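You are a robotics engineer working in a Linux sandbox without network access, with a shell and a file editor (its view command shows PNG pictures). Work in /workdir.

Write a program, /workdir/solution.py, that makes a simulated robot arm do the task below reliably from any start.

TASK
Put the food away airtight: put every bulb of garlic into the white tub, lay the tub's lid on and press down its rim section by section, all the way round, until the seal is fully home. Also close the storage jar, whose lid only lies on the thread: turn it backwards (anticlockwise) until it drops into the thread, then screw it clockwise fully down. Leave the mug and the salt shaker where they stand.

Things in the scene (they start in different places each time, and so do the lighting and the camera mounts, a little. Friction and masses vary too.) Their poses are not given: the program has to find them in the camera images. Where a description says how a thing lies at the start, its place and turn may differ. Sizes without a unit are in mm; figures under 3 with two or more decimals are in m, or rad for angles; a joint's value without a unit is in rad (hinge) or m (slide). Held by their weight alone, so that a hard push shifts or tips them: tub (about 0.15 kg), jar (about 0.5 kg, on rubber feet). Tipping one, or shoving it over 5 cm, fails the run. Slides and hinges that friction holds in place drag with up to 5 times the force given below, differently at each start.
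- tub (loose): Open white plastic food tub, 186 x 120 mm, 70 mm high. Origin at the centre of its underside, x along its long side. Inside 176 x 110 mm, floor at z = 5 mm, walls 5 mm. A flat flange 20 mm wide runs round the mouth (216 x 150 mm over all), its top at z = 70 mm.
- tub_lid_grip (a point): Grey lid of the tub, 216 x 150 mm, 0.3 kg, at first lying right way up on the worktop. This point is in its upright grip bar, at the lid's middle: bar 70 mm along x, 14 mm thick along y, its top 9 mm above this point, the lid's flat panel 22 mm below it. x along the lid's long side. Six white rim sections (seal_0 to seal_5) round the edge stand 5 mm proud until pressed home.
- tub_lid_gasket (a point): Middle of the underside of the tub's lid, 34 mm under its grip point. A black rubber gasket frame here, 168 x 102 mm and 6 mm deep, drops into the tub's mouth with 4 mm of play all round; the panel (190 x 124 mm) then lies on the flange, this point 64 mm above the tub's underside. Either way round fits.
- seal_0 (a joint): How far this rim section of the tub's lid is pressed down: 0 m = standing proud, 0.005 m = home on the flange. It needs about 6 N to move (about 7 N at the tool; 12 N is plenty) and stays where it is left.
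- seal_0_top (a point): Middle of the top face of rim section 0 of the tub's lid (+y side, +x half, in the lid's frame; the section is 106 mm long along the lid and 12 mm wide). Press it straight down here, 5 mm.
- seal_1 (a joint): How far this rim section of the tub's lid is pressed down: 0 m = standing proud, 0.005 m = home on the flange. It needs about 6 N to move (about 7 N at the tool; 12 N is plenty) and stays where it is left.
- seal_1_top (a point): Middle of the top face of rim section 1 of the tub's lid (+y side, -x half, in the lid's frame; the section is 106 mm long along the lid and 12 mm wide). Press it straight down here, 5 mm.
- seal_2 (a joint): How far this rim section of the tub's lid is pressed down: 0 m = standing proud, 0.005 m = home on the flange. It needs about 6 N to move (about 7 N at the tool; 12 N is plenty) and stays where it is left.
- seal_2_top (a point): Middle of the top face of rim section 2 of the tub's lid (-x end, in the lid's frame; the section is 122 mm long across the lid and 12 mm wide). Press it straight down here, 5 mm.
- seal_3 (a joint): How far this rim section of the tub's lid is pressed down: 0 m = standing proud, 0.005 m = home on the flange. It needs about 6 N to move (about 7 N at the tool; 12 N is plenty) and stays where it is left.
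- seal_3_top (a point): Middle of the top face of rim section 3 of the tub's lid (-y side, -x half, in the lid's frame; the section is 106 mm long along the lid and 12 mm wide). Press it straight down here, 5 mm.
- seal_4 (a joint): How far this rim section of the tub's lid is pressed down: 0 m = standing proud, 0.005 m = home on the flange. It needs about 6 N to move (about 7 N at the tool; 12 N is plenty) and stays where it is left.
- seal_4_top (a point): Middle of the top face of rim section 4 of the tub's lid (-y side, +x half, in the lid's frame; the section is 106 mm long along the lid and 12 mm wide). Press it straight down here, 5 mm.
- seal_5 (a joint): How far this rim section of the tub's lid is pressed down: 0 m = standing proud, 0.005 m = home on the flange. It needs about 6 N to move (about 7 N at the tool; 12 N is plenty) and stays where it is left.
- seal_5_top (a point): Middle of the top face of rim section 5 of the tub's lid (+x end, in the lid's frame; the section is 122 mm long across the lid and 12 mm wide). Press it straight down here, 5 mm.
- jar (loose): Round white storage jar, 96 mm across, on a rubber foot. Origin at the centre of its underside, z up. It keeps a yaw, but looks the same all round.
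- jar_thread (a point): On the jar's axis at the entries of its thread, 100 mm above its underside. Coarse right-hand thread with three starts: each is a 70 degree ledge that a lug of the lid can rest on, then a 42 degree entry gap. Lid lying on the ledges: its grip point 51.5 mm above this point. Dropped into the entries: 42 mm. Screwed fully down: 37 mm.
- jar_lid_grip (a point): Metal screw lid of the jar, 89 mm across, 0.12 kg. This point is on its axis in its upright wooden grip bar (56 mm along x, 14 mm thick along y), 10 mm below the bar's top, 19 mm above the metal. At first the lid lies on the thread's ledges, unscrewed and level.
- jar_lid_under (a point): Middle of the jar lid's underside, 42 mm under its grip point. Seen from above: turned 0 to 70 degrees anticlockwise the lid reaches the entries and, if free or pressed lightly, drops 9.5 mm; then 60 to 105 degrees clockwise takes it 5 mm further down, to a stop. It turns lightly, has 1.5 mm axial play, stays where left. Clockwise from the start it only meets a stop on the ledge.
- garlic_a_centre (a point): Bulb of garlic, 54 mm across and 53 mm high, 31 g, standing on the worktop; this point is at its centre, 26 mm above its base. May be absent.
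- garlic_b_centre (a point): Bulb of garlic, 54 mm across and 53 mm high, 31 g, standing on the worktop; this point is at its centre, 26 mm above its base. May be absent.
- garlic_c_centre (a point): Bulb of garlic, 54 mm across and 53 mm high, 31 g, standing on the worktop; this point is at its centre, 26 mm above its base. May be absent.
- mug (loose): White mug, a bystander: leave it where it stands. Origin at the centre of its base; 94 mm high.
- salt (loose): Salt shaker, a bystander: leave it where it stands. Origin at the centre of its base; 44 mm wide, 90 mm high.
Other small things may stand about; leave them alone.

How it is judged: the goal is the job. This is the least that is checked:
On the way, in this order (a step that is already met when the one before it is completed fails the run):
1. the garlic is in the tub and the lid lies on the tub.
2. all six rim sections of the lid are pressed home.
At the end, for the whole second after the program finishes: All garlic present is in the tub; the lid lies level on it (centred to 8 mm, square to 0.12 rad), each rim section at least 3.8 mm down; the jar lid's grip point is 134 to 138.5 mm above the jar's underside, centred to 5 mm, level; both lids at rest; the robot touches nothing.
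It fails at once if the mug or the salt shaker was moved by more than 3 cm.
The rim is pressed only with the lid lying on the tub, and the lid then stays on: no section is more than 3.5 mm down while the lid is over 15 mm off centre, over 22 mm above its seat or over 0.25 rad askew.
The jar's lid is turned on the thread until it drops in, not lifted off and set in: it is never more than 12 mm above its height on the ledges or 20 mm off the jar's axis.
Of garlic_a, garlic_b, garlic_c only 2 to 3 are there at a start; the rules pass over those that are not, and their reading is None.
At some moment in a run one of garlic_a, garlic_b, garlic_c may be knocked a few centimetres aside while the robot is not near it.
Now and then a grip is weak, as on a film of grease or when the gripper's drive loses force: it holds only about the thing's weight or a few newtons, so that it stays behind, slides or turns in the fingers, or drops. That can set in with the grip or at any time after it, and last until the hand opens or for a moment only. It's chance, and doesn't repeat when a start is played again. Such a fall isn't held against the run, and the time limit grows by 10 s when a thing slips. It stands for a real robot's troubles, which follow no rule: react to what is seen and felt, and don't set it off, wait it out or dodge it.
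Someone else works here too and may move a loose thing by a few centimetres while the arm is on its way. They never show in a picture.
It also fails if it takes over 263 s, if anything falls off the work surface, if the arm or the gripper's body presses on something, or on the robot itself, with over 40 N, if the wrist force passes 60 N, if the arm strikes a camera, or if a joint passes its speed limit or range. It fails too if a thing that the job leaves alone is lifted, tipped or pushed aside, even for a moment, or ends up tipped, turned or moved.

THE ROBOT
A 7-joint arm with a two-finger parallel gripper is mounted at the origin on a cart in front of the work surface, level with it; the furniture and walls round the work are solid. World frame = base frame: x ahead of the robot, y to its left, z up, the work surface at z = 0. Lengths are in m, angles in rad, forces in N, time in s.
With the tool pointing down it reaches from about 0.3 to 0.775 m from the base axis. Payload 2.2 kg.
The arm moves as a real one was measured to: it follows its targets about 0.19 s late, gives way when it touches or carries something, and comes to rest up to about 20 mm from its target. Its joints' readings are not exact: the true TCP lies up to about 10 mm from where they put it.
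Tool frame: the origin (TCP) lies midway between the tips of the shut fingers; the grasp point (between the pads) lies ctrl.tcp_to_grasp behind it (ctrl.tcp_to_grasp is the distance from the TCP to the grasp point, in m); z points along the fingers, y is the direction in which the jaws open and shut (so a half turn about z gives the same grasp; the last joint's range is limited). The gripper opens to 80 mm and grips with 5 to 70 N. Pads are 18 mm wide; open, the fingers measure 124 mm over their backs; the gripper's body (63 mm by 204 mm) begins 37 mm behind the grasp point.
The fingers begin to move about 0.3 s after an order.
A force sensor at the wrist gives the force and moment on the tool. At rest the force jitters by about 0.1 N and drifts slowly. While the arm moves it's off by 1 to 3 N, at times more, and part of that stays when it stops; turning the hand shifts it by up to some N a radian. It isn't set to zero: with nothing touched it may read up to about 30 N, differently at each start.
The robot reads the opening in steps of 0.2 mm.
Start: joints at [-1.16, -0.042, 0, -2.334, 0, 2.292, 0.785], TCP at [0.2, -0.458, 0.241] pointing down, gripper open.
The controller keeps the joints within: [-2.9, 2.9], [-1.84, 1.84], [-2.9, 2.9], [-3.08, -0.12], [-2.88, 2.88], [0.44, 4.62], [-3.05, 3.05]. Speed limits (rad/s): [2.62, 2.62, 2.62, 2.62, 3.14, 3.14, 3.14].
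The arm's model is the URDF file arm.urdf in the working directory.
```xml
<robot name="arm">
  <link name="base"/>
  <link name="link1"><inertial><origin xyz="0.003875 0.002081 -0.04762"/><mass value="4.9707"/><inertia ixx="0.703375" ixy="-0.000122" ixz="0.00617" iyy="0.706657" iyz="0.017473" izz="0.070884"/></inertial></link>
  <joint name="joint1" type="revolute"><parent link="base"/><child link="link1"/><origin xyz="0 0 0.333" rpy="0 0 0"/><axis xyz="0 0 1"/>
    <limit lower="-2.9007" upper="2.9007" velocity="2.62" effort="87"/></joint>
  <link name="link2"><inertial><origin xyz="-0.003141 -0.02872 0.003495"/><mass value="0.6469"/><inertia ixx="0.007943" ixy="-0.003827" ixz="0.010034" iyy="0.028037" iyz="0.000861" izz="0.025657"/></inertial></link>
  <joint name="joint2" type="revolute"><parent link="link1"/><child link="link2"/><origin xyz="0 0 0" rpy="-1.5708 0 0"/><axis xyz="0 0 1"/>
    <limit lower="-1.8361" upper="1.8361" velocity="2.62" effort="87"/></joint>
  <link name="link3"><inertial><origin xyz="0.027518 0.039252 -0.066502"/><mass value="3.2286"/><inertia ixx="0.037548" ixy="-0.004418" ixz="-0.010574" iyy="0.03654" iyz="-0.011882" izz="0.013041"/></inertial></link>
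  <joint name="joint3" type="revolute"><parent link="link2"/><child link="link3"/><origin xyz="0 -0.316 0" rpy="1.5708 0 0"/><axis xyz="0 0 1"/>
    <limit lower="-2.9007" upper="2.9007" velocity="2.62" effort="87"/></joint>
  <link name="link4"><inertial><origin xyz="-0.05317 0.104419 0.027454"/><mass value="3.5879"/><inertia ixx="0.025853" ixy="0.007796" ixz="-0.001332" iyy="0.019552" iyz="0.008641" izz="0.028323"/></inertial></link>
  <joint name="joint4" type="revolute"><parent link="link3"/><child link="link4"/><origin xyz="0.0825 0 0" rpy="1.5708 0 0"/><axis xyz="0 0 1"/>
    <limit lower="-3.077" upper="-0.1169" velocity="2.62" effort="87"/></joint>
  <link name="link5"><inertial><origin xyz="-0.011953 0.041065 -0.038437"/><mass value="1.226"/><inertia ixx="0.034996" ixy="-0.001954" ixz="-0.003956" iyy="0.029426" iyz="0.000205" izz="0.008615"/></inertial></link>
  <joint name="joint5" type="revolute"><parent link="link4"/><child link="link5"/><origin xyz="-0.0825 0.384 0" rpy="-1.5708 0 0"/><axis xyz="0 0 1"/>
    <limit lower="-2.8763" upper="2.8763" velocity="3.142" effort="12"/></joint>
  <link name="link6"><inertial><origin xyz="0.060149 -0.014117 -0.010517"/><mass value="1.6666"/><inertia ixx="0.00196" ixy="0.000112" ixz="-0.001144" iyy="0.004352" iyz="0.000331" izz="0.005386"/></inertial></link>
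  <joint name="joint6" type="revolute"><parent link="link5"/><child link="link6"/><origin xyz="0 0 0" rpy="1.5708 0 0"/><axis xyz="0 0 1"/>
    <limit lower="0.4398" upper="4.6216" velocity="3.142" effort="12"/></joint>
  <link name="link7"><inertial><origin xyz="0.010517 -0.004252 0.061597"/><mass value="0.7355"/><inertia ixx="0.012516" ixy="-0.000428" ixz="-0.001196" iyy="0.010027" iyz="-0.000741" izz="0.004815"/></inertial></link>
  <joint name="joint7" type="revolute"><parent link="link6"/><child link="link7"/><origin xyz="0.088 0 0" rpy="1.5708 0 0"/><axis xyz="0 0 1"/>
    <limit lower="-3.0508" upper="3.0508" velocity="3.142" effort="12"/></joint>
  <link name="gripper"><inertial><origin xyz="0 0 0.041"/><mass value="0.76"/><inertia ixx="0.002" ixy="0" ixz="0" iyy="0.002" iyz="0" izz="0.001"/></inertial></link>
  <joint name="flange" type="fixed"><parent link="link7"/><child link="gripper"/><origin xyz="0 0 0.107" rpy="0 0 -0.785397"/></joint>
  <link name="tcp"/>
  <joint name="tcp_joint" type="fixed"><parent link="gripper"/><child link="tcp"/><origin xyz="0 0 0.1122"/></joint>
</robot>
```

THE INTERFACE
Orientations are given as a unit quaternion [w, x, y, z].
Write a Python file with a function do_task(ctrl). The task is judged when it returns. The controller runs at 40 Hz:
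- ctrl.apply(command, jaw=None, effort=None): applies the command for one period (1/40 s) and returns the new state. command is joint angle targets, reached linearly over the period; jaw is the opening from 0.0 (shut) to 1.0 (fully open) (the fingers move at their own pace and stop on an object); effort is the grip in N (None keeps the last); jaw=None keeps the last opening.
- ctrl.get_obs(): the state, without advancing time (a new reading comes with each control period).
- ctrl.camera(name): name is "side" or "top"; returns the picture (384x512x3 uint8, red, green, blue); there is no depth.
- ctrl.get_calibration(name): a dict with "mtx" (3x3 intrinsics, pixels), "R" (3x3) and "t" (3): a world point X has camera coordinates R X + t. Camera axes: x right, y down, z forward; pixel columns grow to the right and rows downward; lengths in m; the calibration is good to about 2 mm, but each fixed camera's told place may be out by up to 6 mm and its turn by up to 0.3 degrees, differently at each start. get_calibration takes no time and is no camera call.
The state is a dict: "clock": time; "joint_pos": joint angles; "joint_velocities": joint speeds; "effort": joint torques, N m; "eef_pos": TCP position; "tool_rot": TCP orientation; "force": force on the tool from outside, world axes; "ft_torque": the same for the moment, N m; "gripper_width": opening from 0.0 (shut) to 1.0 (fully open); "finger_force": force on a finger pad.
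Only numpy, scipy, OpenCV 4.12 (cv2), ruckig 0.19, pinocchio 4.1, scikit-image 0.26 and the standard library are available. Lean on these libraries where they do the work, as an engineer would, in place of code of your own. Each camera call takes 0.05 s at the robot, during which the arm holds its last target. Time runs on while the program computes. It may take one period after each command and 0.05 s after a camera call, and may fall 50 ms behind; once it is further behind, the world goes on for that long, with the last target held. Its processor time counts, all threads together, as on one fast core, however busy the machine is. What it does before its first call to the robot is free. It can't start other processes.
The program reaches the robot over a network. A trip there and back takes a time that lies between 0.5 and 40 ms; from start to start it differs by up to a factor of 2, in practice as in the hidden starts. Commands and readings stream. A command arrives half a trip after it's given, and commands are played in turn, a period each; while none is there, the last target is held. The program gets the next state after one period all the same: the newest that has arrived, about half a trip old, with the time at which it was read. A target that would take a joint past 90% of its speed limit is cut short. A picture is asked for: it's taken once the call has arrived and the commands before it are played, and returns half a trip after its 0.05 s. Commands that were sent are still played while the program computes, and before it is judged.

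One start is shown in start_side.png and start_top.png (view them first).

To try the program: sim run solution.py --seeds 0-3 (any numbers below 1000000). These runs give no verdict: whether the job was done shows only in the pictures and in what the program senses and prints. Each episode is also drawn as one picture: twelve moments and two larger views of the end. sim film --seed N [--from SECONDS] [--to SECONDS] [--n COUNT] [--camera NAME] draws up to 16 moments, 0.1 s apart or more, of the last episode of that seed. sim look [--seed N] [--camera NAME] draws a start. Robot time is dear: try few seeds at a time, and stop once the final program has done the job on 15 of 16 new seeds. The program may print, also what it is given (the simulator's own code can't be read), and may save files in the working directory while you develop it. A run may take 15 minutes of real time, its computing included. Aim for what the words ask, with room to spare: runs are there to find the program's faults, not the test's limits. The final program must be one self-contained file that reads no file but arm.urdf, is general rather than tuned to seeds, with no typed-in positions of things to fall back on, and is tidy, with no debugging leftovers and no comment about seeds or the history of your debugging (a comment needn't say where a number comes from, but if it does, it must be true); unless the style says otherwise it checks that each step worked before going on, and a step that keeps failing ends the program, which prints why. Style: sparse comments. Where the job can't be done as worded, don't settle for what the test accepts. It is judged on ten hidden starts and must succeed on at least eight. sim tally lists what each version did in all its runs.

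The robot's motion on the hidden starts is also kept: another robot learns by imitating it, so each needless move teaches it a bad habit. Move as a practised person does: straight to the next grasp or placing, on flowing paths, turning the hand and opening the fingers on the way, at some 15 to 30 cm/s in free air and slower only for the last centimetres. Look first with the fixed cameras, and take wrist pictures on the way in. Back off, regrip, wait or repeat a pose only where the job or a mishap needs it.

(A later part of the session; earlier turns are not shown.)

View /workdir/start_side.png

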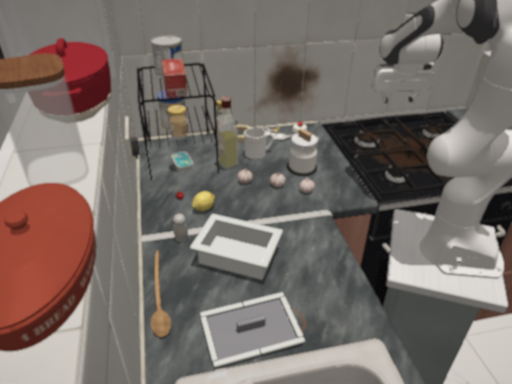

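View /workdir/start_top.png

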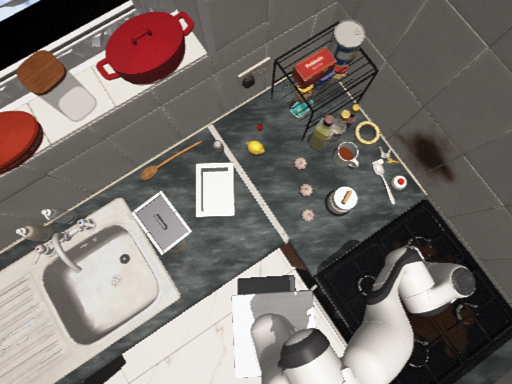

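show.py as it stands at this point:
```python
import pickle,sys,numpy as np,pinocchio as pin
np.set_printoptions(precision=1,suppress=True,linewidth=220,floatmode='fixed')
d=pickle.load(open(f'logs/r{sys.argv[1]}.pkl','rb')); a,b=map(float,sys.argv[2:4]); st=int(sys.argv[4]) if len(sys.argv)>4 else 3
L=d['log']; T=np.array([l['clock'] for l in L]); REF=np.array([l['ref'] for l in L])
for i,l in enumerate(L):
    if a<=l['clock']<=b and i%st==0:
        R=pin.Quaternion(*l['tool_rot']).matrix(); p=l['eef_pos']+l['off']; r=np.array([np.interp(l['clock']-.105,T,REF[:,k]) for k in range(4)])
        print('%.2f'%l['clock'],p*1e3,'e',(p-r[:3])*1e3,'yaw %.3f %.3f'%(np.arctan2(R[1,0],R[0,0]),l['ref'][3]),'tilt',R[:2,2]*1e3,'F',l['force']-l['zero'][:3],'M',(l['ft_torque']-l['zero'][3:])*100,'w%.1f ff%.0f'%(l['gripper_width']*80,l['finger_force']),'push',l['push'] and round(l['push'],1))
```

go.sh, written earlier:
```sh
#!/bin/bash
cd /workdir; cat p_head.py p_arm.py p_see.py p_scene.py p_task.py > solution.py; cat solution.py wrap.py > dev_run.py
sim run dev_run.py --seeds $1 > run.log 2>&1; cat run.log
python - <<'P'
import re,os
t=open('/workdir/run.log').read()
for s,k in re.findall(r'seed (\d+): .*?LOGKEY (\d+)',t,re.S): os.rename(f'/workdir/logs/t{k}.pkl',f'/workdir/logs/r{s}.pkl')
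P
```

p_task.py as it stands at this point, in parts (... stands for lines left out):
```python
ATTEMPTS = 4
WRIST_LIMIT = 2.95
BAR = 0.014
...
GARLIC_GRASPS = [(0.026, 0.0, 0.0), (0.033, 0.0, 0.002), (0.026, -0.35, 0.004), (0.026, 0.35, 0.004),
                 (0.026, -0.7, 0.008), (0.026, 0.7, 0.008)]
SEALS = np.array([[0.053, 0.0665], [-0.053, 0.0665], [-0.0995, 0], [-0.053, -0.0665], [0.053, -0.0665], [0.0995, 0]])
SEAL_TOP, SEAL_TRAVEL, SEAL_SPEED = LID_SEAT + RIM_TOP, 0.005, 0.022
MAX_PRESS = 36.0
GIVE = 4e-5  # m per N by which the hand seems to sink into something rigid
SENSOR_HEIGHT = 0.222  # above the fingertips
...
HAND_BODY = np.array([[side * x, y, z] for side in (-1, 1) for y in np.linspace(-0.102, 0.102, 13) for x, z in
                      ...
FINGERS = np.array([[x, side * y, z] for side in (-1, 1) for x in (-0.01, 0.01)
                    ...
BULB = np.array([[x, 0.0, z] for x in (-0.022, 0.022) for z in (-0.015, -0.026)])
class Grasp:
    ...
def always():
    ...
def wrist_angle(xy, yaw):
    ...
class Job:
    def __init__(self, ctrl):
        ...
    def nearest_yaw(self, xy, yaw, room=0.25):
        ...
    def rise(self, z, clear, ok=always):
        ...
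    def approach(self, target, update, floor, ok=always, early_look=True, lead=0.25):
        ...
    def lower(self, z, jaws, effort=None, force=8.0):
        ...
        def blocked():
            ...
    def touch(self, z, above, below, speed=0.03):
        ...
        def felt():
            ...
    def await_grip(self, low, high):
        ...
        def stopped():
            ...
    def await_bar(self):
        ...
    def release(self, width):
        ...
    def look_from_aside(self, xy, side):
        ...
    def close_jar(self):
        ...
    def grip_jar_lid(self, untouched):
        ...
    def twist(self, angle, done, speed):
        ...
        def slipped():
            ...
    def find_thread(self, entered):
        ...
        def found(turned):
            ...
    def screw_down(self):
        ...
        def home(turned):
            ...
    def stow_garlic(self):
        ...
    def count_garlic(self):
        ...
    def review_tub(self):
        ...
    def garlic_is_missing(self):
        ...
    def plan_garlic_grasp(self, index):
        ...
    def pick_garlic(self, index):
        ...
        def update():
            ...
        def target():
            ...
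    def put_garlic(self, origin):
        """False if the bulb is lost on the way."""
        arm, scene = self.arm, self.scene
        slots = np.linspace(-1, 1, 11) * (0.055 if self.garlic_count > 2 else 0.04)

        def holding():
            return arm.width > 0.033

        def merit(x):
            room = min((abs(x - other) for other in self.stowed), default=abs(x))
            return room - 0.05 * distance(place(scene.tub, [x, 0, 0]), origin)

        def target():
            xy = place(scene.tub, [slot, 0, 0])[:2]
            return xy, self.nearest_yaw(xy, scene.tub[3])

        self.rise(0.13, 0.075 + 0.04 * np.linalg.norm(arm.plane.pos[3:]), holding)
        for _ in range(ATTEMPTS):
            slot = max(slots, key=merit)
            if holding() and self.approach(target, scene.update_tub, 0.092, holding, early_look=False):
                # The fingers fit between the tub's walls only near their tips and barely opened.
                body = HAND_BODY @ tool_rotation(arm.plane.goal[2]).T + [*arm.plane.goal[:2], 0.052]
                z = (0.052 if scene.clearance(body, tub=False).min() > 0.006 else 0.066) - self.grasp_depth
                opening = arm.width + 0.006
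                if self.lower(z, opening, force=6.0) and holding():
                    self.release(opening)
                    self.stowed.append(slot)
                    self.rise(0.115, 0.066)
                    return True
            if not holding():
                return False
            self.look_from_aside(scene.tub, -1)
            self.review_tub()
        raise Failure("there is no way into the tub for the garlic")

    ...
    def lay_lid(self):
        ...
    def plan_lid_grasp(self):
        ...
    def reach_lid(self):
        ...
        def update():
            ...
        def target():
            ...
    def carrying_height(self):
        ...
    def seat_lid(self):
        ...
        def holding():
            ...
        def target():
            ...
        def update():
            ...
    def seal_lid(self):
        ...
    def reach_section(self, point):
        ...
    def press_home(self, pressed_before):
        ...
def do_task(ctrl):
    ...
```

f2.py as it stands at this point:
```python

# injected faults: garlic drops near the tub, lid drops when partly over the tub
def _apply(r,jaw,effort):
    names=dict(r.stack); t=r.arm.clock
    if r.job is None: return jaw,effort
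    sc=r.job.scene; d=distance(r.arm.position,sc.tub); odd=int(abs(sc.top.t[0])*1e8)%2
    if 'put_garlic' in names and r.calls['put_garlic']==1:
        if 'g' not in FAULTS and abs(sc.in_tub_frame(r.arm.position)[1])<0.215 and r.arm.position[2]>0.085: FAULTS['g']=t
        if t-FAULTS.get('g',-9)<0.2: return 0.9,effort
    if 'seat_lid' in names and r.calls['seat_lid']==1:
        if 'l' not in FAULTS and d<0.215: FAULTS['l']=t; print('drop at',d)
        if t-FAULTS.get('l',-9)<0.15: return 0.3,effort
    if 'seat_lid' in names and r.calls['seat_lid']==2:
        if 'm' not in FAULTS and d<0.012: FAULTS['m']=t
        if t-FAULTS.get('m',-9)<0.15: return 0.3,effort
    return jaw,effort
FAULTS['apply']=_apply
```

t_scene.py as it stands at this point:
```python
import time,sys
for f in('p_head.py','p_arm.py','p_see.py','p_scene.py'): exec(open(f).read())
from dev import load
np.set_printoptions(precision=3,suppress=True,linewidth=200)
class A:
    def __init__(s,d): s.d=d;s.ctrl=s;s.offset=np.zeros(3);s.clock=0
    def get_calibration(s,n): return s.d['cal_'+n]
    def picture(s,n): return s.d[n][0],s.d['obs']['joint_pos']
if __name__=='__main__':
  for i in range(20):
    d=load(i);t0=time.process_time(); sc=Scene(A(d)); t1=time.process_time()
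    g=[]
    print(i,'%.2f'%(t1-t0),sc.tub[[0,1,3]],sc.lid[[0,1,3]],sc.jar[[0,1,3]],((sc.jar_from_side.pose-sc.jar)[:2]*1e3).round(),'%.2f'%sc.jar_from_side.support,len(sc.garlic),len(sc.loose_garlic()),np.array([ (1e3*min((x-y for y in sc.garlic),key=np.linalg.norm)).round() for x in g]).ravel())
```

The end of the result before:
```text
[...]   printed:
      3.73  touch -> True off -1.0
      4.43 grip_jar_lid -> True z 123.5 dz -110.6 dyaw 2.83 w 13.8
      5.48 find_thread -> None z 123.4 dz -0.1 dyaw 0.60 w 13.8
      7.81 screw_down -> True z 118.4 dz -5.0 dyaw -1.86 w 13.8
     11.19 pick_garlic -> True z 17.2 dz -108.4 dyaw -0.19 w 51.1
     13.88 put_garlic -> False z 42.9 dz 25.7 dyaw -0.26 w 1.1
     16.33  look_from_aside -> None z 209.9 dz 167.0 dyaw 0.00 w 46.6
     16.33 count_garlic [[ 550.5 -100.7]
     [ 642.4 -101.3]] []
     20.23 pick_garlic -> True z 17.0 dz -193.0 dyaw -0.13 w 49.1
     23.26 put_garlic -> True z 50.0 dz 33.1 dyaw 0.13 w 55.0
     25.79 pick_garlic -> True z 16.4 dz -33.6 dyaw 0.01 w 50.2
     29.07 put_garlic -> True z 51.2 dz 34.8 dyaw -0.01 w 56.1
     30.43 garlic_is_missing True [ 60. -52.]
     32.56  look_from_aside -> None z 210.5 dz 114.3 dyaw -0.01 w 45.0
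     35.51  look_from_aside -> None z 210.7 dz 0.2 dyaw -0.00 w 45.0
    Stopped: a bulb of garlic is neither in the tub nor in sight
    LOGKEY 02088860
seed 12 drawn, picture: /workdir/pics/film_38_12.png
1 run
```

```bash
cd /workdir && cat > t_l2.py <<'E'
exec(open('rp.py').read())
for sc,a,cam in replay(12):
    if cam is sc.top and a.clock>15:
        c=cam.without(sc.tub_silhouette(cam)); print('%.1f'%a.clock,[(xy*1e3).round() for xy in sc.loose_garlic()],end=' | ')
        for xy,score in pink_patches(c,.09,.3):
            f=fit([c],GARLIC,np.r_[xy,0,0,0,0],(.006,.006,0,0,0,0),(2,1.5)); print((xy*1e3).round(),'%.2f %.2f %.2f'%(score,f.support,f.seen),end='; ')
        print()
E
python t_l2.py; sed -n '/def loose_garlic/,/def stowed/p' solution.py
```

```text
16.3 [array([ 551., -101.]), array([ 642., -101.])] | [ 551. -101.] 0.88 1.00 1.00; [ 642. -102.] 0.88 1.00 1.00; 
17.8 [array([ 551., -101.]), array([ 642., -101.])] | [ 551. -101.] 0.88 1.00 1.00; [ 642. -102.] 0.88 1.00 1.00; 
18.6 [] | 
22.1 [array([ 642., -101.])] | [ 642. -102.] 0.87 1.00 1.00; 
23.9 [array([ 643., -101.])] | [ 642. -102.] 0.88 1.00 1.00; 
24.6 [] | 
27.9 [] | 
29.7 [] | 
30.4 [] | 
32.6 [] | 
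35.5 [] | 
    def loose_garlic(self):
        """The bulbs outside the tub that show from above."""
        camera, bulbs = self.top.without(self.tub_silhouette(self.top)), []
        for xy, score in pink_patches(camera, 0.09, least=0.15):
            if self.clutter and WORKSPACE.lookup(self.clutter[1][1], xy[None])[0] < 0.005:
                continue
            under_flange = self.tub_distance(np.r_[xy, FLANGE_TOP]) < 0.03
            reaches, evidence, seen = ((4, 3, 2, 1.5), 0.85, 0.3) if under_flange else ((2, 1.5), 1.05, 0.6)
            found = fit([camera], GARLIC, np.r_[xy, 0, 0, 0, 0], (0.006, 0.006, 0, 0, 0, 0), reaches)
            if score + found.support > evidence and found.seen > seen:
                bulbs.append(found.pose[:2])
        return bulbs

    def stowed_garlic(self):
```

View /workdir/pics/film_38_12.png

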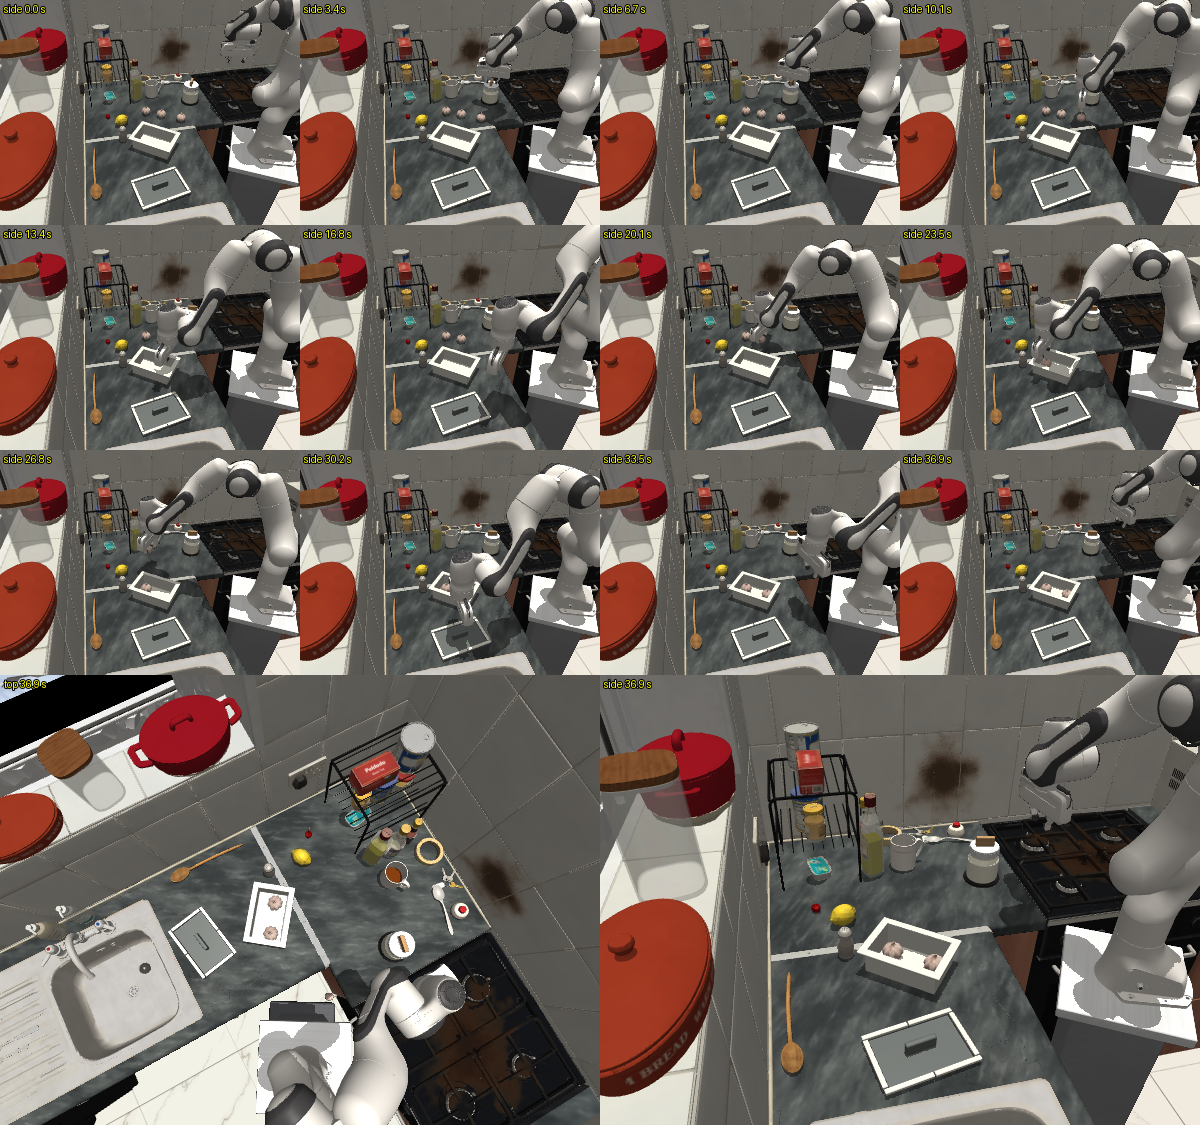

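```bash
cd /workdir && sed -i 's/self.rise(0.13, 0.075 + 0.04/self.rise(0.115, 0.075 + 0.04/' p_task.py && sed -i "s/r.calls\['put_garlic'\]==1:/False:/" f2.py && ./go.sh 14 f2.py
```

```text
seed 14: ran (64.86 s, 1.23 s of it while the program computed)
  peaks (forces smoothed over 0.04 s; joint_speed as a share of its limit): {'wrist_N': 21.58, 'joint_speed': 0.41}; upsets: ['garlic_c knocked at 46.0 s']
  printed:
      3.93  touch -> True off 0.6
      4.63 grip_jar_lid -> True z 125.7 dz -108.3 dyaw 1.75 w 13.9
      6.01 find_thread -> None z 122.8 dz -2.9 dyaw 0.06 w 13.8
      7.68 screw_down -> True z 117.7 dz -5.2 dyaw -1.26 w 13.8
     10.92 pick_garlic -> True z 17.7 dz -106.1 dyaw -0.21 w 50.5
     13.85 put_garlic -> True z 57.7 dz 40.0 dyaw 1.06 w 56.5
     16.63 pick_garlic -> True z 17.6 dz -40.1 dyaw -0.01 w 49.4
     20.02 put_garlic -> True z 56.9 dz 39.3 dyaw 0.01 w 55.4
     20.02  plan_garlic_grasp [ 659.  -161.6] Grasp(yaw=np.float64(1.5707963267948966), tilt=array([-0.7,  0. ]), z=0.026, merit=np.float64(0.0002920459510354391))
     23.98 pick_garlic -> True z 19.2 dz -37.7 dyaw 1.43 w 50.4
     28.62 put_garlic -> True z 50.8 dz 31.6 dyaw -1.43 w 56.3
     30.09 garlic_is_missing False [-54.7   8.4  59.7]
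    drop at 0.21019842945839373
     32.84  approach -> False z 135.4 dz 55.7 dyaw -0.33 w 19.7
     32.84 seat_lid -> False z 135.4 dz 113.7 dyaw -0.33 w 19.7
     36.16 look_from_aside -> None z 210.8 dz 73.6 dyaw -0.00 w 60.0
     36.16 locate_fallen_lid [ 559.5  257.9   40.2  340.  -666.3 -235.8] tub [624.9 164.4   0.  143.8   0.    0. ]
     36.16 track tub [ 1.4 -7.9  0.  23.7  0.   0. ]
     44.53   locate_held_lid [ 2.1  5.   0.1 -7.7 -3.5  1.2]
     44.53  approach -> False z 139.4 dz -15.3 dyaw -0.17 w 21.9
     44.53 seat_lid -> False z 139.4 dz 83.1 dyaw -0.17 w 21.9
     47.93 look_from_aside -> None z 210.9 dz 87.8 dyaw -0.00 w 60.0
     47.93 locate_fallen_lid [629.5 159.9  64.8 117.3   0.4  -2.2] tub [626.3 156.5   0.  167.5   0.    0. ]
     47.93 track tub [ -0.4   3.6   0.  -31.6   0.    0. ]
     52.21 press_home -> True top 81.7 sunk 5.9 slide 12.6 N end 18.0 N
     54.32 press_home -> True top 82.3 sunk 6.4 slide 11.8 N end 15.4 N
     56.34 press_home -> True top 81.9 sunk 6.1 slide 12.4 N end 17.8 N
     58.29 press_home -> True top 80.7 sunk 4.9 slide 12.6 N end 17.8 N
     60.44 press_home -> True top 79.6 sunk 3.8 slide 12.2 N end 17.5 N
     62.50 press_home -> True top 80.2 sunk 4.4 slide 13.0 N end 17.7 N
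    Done.
    LOGKEY 04484875
seed 14 drawn, picture: /workdir/pics/film_39_14.png
1 run
```

View /workdir/pics/film_39_14.png

```bash
cd /workdir && python show.py 14 3.7 6.2 3 | cut -c1-170; python show.py 14 59.4 60.5 2 | cut -c1-170;  sim film --seed 14 --from 20 --to 45 --n 16 --camera side
```

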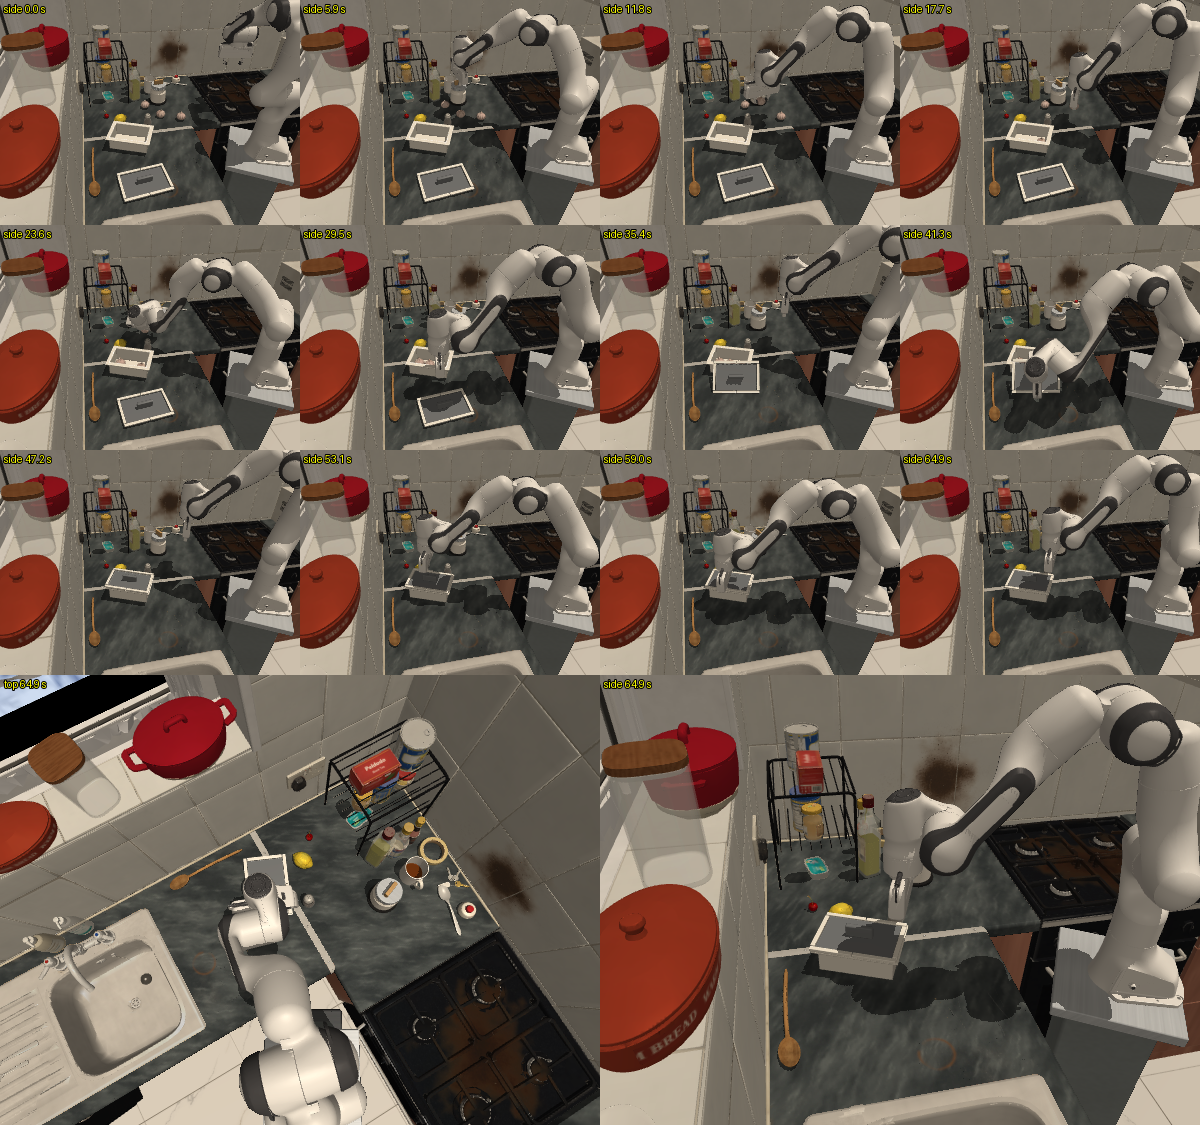

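```text
3.73 [ 605.8 -257.7  123.9] e [ 0.3 -0.8  0.4] yaw 0.585 0.587 tilt [ 0.7 -0.6] F [-1.2 -1.2  2.0] M [-7.2 23.6 -3.2] w42.0 ff2 push None
3.81 [ 606.0 -257.8  123.9] e [ 0.5 -0.9  2.7] yaw 0.585 0.587 tilt [ 1.6 -1.0] F [-1.1 -0.5  1.7] M [ 1.0 20.0 -2.1] w42.0 ff2 push None
3.88 [ 606.1 -257.9  123.7] e [ 0.6 -0.9  4.8] yaw 0.585 0.587 tilt [ 2.5 -1.4] F [-1.2 -0.5  3.4] M [-2.9 23.3 -2.6] w42.0 ff2 push None
3.96 [ 606.2 -257.9  122.9] e [ 0.7 -1.0  6.2] yaw 0.585 0.587 tilt [ 3.4 -1.8] F [-2.3 -0.3  5.9] M [ 2.2 42.7 -3.8] w42.0 ff3 push None
4.11 [ 605.2 -258.1  123.4] e [-0.3 -1.1  0.1] yaw 0.585 0.587 tilt [ 3.2 -1.7] F [-1.2 -0.2  0.3] M [ 5.2 20.1 -1.2] w42.0 ff1 push None
4.18 [ 604.9 -258.0  123.6] e [-0.6 -1.0 -0.1] yaw 0.585 0.587 tilt [ 2.1 -1.2] F [-0.2 -1.3 -0.3] M [-11.3   1.8  -1.4] w42.0 ff0 push None
4.26 [ 604.8 -257.9  123.7] e [-0.6 -1.0 -0.0] yaw 0.585 0.587 tilt [ 1.6 -1.0] F [-0.6 -1.0 -0.8] M [-12.6   7.0  -2.8] w42.0 ff0 push None
4.33 [ 604.8 -257.8  123.7] e [-0.7 -0.8  0.0] yaw 0.585 0.587 tilt [ 0.9 -0.7] F [-0.3 -0.9 -1.3] M [-6.5  8.5 -2.2] w37.9 ff0 push None
4.41 [ 604.8 -257.5  123.7] e [-0.7 -0.5 -0.0] yaw 0.586 0.587 tilt [ 0.3 -0.4] F [ 0.2 -1.6 -1.3] M [-22.7  -4.8  -1.3] w31.2 ff0 push None
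4.48 [ 605.2 -257.8  124.2] e [-0.2 -0.8  0.5] yaw 0.586 0.587 tilt [ 1.4 -1.0] F [ 0.2 -3.6 -0.5] M [-64.6  -8.4  -2.3] w24.0 ff2 push None
4.56 [ 606.1 -258.5  125.3] e [ 0.7 -1.6  1.6] yaw 0.585 0.587 tilt [ 3.7 -2.3] F [ 0.5 -3.7  0.1] M [-69.8 -12.6  -2.2] w16.5 ff2 push None
4.63 [ 606.6 -258.8  125.7] e [ 1.1 -1.9  2.0] yaw 0.585 0.587 tilt [ 4.7 -2.9] F [-0.7 -2.4 -2.8] M [-39.3   6.0  -3.8] w13.9 ff34 push None
4.71 [ 606.1 -258.6  124.3] e [ 0.7 -1.7  0.6] yaw 0.585 0.589 tilt [ 2.7 -2.0] F [ 0.1 -3.8  0.2] M [-68.3  -4.6   2.3] w13.9 ff34 push 3.0
4.78 [ 606.1 -258.7  124.1] e [ 0.7 -1.7 -1.4] yaw 0.585 0.604 tilt [ 2.6 -2.0] F [-0.2 -2.8 -0.3] M [-55.5   1.6   3.3] w13.8 ff23 push 3.0
4.86 [ 605.8 -258.5  123.0] e [ 0.4 -1.6 -1.2] yaw 0.594 0.641 tilt [ 1.3 -1.4] F [ 0.7 -3.7  3.4] M [-86.9 -33.1  -6.8] w13.8 ff21 push 3.0
4.93 [ 605.8 -258.5  122.9] e [ 0.4 -1.6 -0.9] yaw 0.623 0.641 tilt [ 1.3 -1.4] F [ 1.4 -3.8  2.0] M [-90.2 -34.3 -10.6] w13.8 ff19 push 3.0
5.01 [ 605.9 -258.6  122.9] e [ 0.4 -1.6  0.0] yaw 0.652 0.641 tilt [ 1.6 -1.5] F [ 1.4 -4.0  2.3] M [-82.5 -42.8  -2.9] w13.8 ff18 push 3.0
5.08 [ 605.9 -258.6  122.9] e [ 0.4 -1.6  0.0] yaw 0.652 0.641 tilt [ 1.6 -1.6] F [ 1.7 -4.1  2.1] M [-80.1 -45.7   0.1] w13.8 ff18 push 3.0
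5.16 [ 605.9 -258.6  122.9] e [ 0.4 -1.6  0.0] yaw 0.649 0.641 tilt [ 1.6 -1.6] F [ 1.9 -3.7  1.9] M [-76.0 -51.2   4.2] w13.8 ff18 push 3.0
5.23 [ 605.9 -258.6  122.9] e [ 0.4 -1.6  0.0] yaw 0.646 0.641 tilt [ 1.6 -1.6] F [ 2.1 -3.6  1.9] M [-72.4 -53.3   6.8] w13.8 ff18 push 3.0
5.31 [ 605.9 -258.6  122.9] e [ 0.4 -1.6  0.0] yaw 0.644 0.641 tilt [ 1.6 -1.6] F [ 2.0 -3.5  2.0] M [-71.9 -52.8   7.4] w13.8 ff18 push 3.0
5.38 [ 605.9 -258.5  122.9] e [ 0.4 -1.6 -0.0] yaw 0.644 0.641 tilt [ 1.6 -1.5] F [ 2.0 -3.6  2.0] M [-72.5 -53.8   6.1] w13.8 ff18 push 3.0
5.46 [ 605.9 -258.5  122.9] e [ 0.4 -1.6 -0.0] yaw 0.644 0.641 tilt [ 1.6 -1.5] F [ 2.1 -3.5  2.0] M [-74.0 -54.5   6.4] w13.8 ff18 push 3.0
5.53 [ 605.9 -258.5  122.9] e [ 0.4 -1.6 -0.0] yaw 0.644 0.641 tilt [ 1.6 -1.5] F [ 2.1 -3.6  2.1] M [-75.2 -55.9   6.7] w13.8 ff18 push 3.0
5.61 [ 605.9 -258.5  122.9] e [ 0.4 -1.6 -0.0] yaw 0.644 0.641 tilt [ 1.6 -1.5] F [ 2.3 -3.6  2.3] M [-75.4 -56.2   7.0] w13.8 ff18 push 3.0
5.68 [ 605.8 -258.5  122.9] e [ 0.4 -1.6 -0.0] yaw 0.644 0.641 tilt [ 1.5 -1.5] F [ 2.1 -3.7  2.4] M [-76.0 -57.4   6.7] w13.8 ff18 push 3.0
5.76 [ 605.8 -258.5  122.9] e [ 0.4 -1.6 -0.0] yaw 0.644 0.641 tilt [ 1.5 -1.5] F [ 2.3 -3.7  2.7] M [-77.7 -57.8   6.9] w13.8 ff18 push 3.0
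5.83 [ 605.8 -258.5  122.9] e [ 0.4 -1.6 -0.0] yaw 0.644 0.641 tilt [ 1.5 -1.5] F [ 2.1 -3.7  2.7] M [-77.8 -58.2   7.1] w13.8 ff18 push 3.0
5.91 [ 605.8 -258.5  122.9] e [ 0.4 -1.6 -0.0] yaw 0.644 0.641 tilt [ 1.5 -1.5] F [ 2.3 -3.7  2.6] M [-78.1 -59.8   7.3] w13.8 ff18 push 3.0
5.98 [ 605.8 -258.5  122.9] e [ 0.4 -1.6 -0.0] yaw 0.644 0.641 tilt [ 1.5 -1.5] F [ 2.3 -3.8  2.7] M [-78.4 -60.1   6.7] w13.8 ff18 push 3.0
6.06 [ 605.8 -258.5  122.8] e [ 0.4 -1.6 -0.0] yaw 0.644 0.641 tilt [ 1.5 -1.5] F [ 2.3 -3.8  2.7] M [-78.6 -60.4   7.1] w13.8 ff18 push 3.0
6.13 [ 605.8 -258.5  122.8] e [ 0.4 -1.6 -0.0] yaw 0.644 0.632 tilt [ 1.5 -1.5] F [ 2.3 -3.8  2.9] M [-78.7 -61.4   7.5] w13.8 ff18 push 3.0
59.42 [568.4 219.6  87.1] e [-1.1 -0.3 -1.1] yaw 0.169 0.167 tilt [-0.7 -0.2] F [-0.4 -0.5 -2.0] M [-1.6  7.4 -0.5] w0.4 ff0 push None
59.47 [567.8 219.3  85.7] e [-1.4 -0.5 -1.3] yaw 0.169 0.167 tilt [-1.3 -0.4] F [-0.1 -0.7 -1.4] M [-1.1 -1.8 -0.2] w0.4 ff0 push None
59.52 [567.8 219.3  84.9] e [-1.3 -0.4 -1.0] yaw 0.169 0.167 tilt [-0.9 -0.2] F [ 0.8 -0.4 -0.8] M [-0.4 -6.1 -0.1] w0.4 ff0 push None
59.57 [568.0 219.4  84.4] e [-1.1 -0.4 -0.3] yaw 0.169 0.167 tilt [-0.7 -0.2] F [ 0.4 -0.2 -0.7] M [ 1.5 -5.6  0.4] w0.4 ff0 push None
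59.62 [568.4 219.5  84.1] e [-0.8 -0.2  0.4] yaw 0.169 0.167 tilt [-0.5 -0.1] F [ 0.6 -0.4 -0.5] M [-0.9 -7.5  0.2] w0.4 ff0 push None
59.67 [568.8 219.7  83.8] e [-0.3 -0.1  1.2] yaw 0.169 0.167 tilt [-0.1  0.0] F [ 0.4 -0.0 -0.0] M [ 2.1 -6.9 -0.3] w0.4 ff0 push None
59.72 [569.1 219.8  83.2] e [0.0 0.1 1.7] yaw 0.169 0.167 tilt [0.4 0.2] F [ 0.8 -1.0 -0.2] M [ 0.9 -8.6 -0.1] w0.4 ff0 push None
59.77 [569.3 219.9  82.4] e [0.2 0.1 2.0] yaw 0.169 0.167 tilt [0.8 0.4] F [ 0.4 -0.4 -0.3] M [ 2.3 -7.7  0.1] w0.4 ff0 push None
59.82 [569.4 219.9  81.3] e [0.2 0.1 2.0] yaw 0.169 0.167 tilt [0.9 0.4] F [ 0.6 -0.6 -0.4] M [ 0.8 -6.6 -0.4] w0.4 ff0 push None
59.87 [569.3 219.9  79.9] e [0.2 0.1 1.8] yaw 0.169 0.167 tilt [0.8 0.4] F [ 0.6 -0.1  0.9] M [ 1.0 -2.0 -0.6] w0.4 ff1 push None
59.92 [569.4 219.9  79.7] e [0.3 0.2 2.6] yaw 0.169 0.167 tilt [1.4 0.6] F [-0.8  0.1  3.8] M [ 9.6 25.5 -0.1] w0.4 ff2 push 11.0
59.97 [569.5 219.9  79.7] e [0.3 0.2 3.7] yaw 0.169 0.167 tilt [1.5 0.7] F [-1.6 -0.3  3.7] M [ 2.5 36.0  0.9] w0.4 ff2 push 11.9
60.02 [569.3 219.9  79.4] e [0.2 0.1 0.7] yaw 0.169 0.167 tilt [1.0 0.5] F [-2.7 -0.5 10.8] M [-4.3 62.9  0.2] w0.4 ff5 push 12.8
60.07 [569.2 219.9  79.1] e [ 0.1  0.1 -0.6] yaw 0.169 0.167 tilt [0.5 0.3] F [-0.6  0.4 11.4] M [15.1 11.8 -0.1] w0.4 ff6 push 13.7
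60.12 [569.1 219.8  78.7] e [-0.0  0.0 -1.0] yaw 0.169 0.167 tilt [0.1 0.1] F [ 1.5  0.8 11.7] M [ 27.6 -23.3  -0.4] w0.4 ff6 push 14.6
60.17 [569.0 219.8  78.1] e [-0.1  0.0 -1.1] yaw 0.169 0.167 tilt [-0.1  0.1] F [ 2.1  1.0 11.4] M [ 35.8 -44.1   0.3] w0.4 ff6 push 15.5
60.22 [569.0 219.8  77.2] e [-0.1  0.0 -1.7] yaw 0.169 0.167 tilt [0.1 0.1] F [ 2.4  1.4 12.3] M [ 38.2 -44.5   0.1] w0.4 ff6 push 16.4
60.27 [569.0 219.8  75.9] e [-0.1  0.0 -2.6] yaw 0.169 0.167 tilt [0.3 0.2] F [ 2.8  2.3 12.4] M [ 45.6 -53.4  -0.2] w0.4 ff6 push 14.2
60.32 [569.1 219.9  74.5] e [-0.0  0.1 -3.3] yaw 0.169 0.167 tilt [0.9 0.5] F [-6.0  1.2 30.1] M [ 41.8 151.5  -5.0] w0.4 ff16 push 14.2
60.37 [569.1 220.1  74.8] e [ 0.0  0.3 -2.0] yaw 0.169 0.167 tilt [1.3 0.7] F [-2.8 -2.3 17.3] M [-43.9  73.7   1.3] w0.4 ff9 push 14.2
60.42 [569.2 220.0  74.8] e [ 0.1  0.2 -0.5] yaw 0.169 0.167 tilt [1.3 0.7] F [-3.0 -1.8 17.4] M [-32.5  73.9   0.2] w0.4 ff9 push 14.2
60.47 [569.1 220.0  75.8] e [-0.0  0.2  1.1] yaw 0.169 0.167 tilt [1.0 0.5] F [-0.6 -1.1 14.9] M [-11.5  21.8  -2.2] w0.4 ff8 push None
picture: /workdir/pics/part_1_14.png
```

View /workdir/pics/part_1_14.png

```bash
cd /workdir && cat > t_pl.py <<'E'
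exec(open('t_scene.py').read().split("if __name__")[0]); exec(open('p_task.py').read())
for i in range(20):
    d=load(i); sc=Scene(A(d)); out=[]
    hand=np.vstack([HAND_BODY,FINGERS,BULB])
    for xy in sc.garlic:
        r=[]
        for z in (.026,.033):
            g=sc.clearance(np.array([hand@tool_rotation(y).T for y in ANY_YAW])+[*xy,z]).min(1); r.append('%.0f@%.1f'%(1e3*g.max(),ANY_YAW[g.argmax()]))
        out.append('/'.join(r))
    print(i,out)
    if i==14:
        im=np.dstack([(sc.clutter[0][1]<=0)*120,(sc.clutter[1][1]<=0)*255,0*sc.clutter[0][1]]).astype(np.uint8)
        v=cv2.merge([sc.top.rectify(d['top'][0][...,k].astype(np.float32),WORKSPACE,.03) for k in (2,1,0)]).astype(np.uint8)
        cv2.imwrite('pics/cl.png',cv2.resize(cv2.addWeighted(v,.8,im,.5,0)[::-1,::-1],None,fx=4,fy=4))
E
python t_pl.py
```

View /workdir/pics/cl.png

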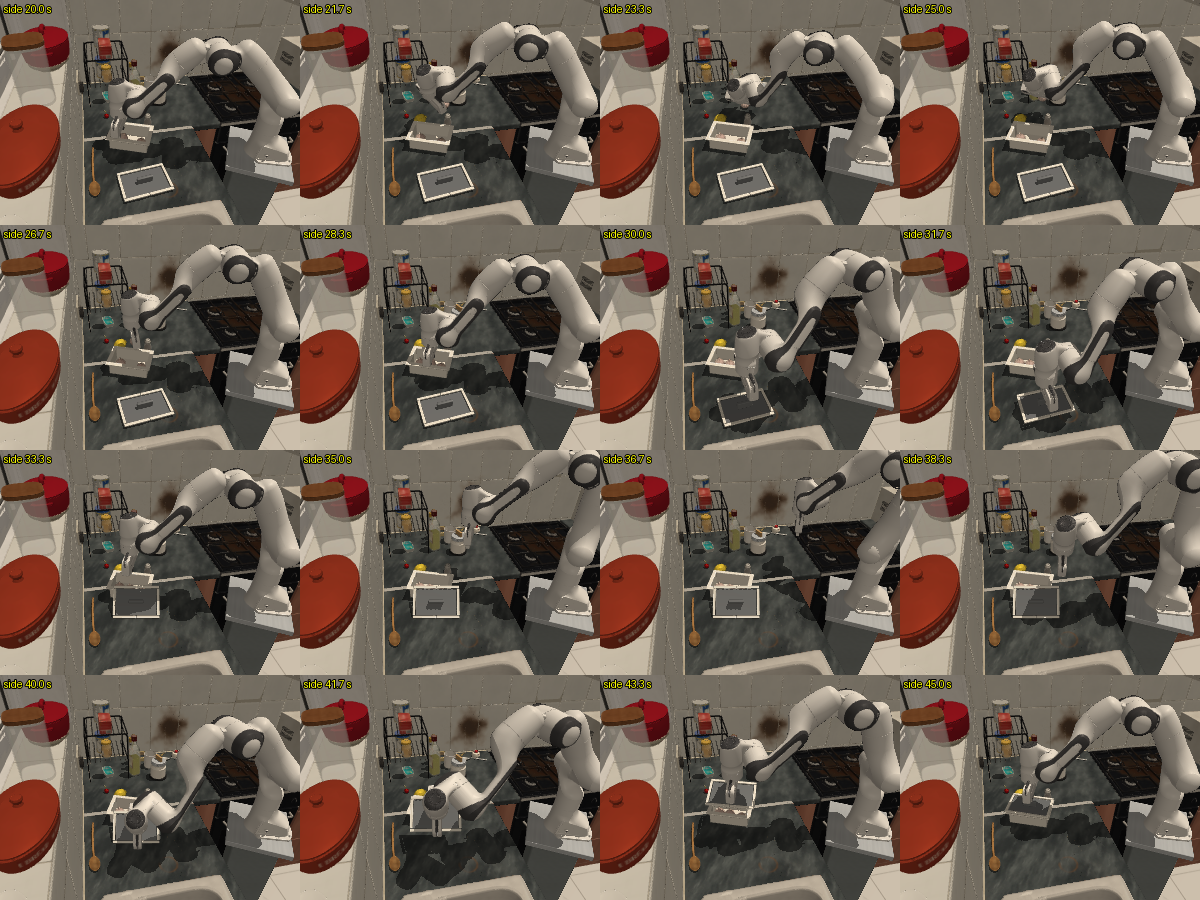

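```text
0 ['42@0.7/42@0.7', '17@1.3/17@1.3', '43@2.2/43@2.2']
1 ['46@1.2/46@1.2', '44@1.8/44@1.8']
2 ['49@1.6/49@1.6', '83@2.4/83@2.4', '21@1.7/21@1.7']
3 ['16@1.6/17@1.7', '17@1.7/21@1.7']
4 ['35@1.6/35@1.6', '35@1.7/35@1.7', '43@2.1/43@2.1']
5 ['52@1.7/52@1.7', '57@1.7/57@1.7', '82@1.7/82@1.7']
6 ['43@1.8/43@1.8', '42@2.0/42@2.0', '60@1.3/60@1.3']
7 ['40@1.8/40@1.8', '25@0.9/25@0.9']
8 ['47@2.5/47@2.5', '47@0.7/47@0.7']
9 ['86@2.0/86@2.0', '52@1.7/52@1.7', '67@1.7/67@1.7']
10 ['20@1.4/20@1.4', '9@1.4/11@1.4']
11 ['66@1.6/66@1.6', '44@2.0/44@2.0', '64@2.0/64@2.0']
12 ['57@1.7/57@1.7', '51@1.6/51@1.6', '83@1.7/83@1.7']
13 ['81@1.7/81@1.7', '39@1.7/39@1.7', '38@1.7/38@1.7']
14 ['85@3.0/85@3.0', '-4@0.4/-4@0.4', '55@1.7/55@1.7']
15 ['69@1.8/69@1.8', '47@1.8/47@1.8']
16 ['30@1.8/30@1.8', '44@1.3/44@1.3', '17@1.6/17@1.6']
17 ['98@2.1/98@2.1', '46@1.8/46@1.8']
18 ['91@2.0/91@2.0', '26@2.5/26@2.5']
19 ['42@2.1/42@2.1', '62@0.5/62@0.5']
```

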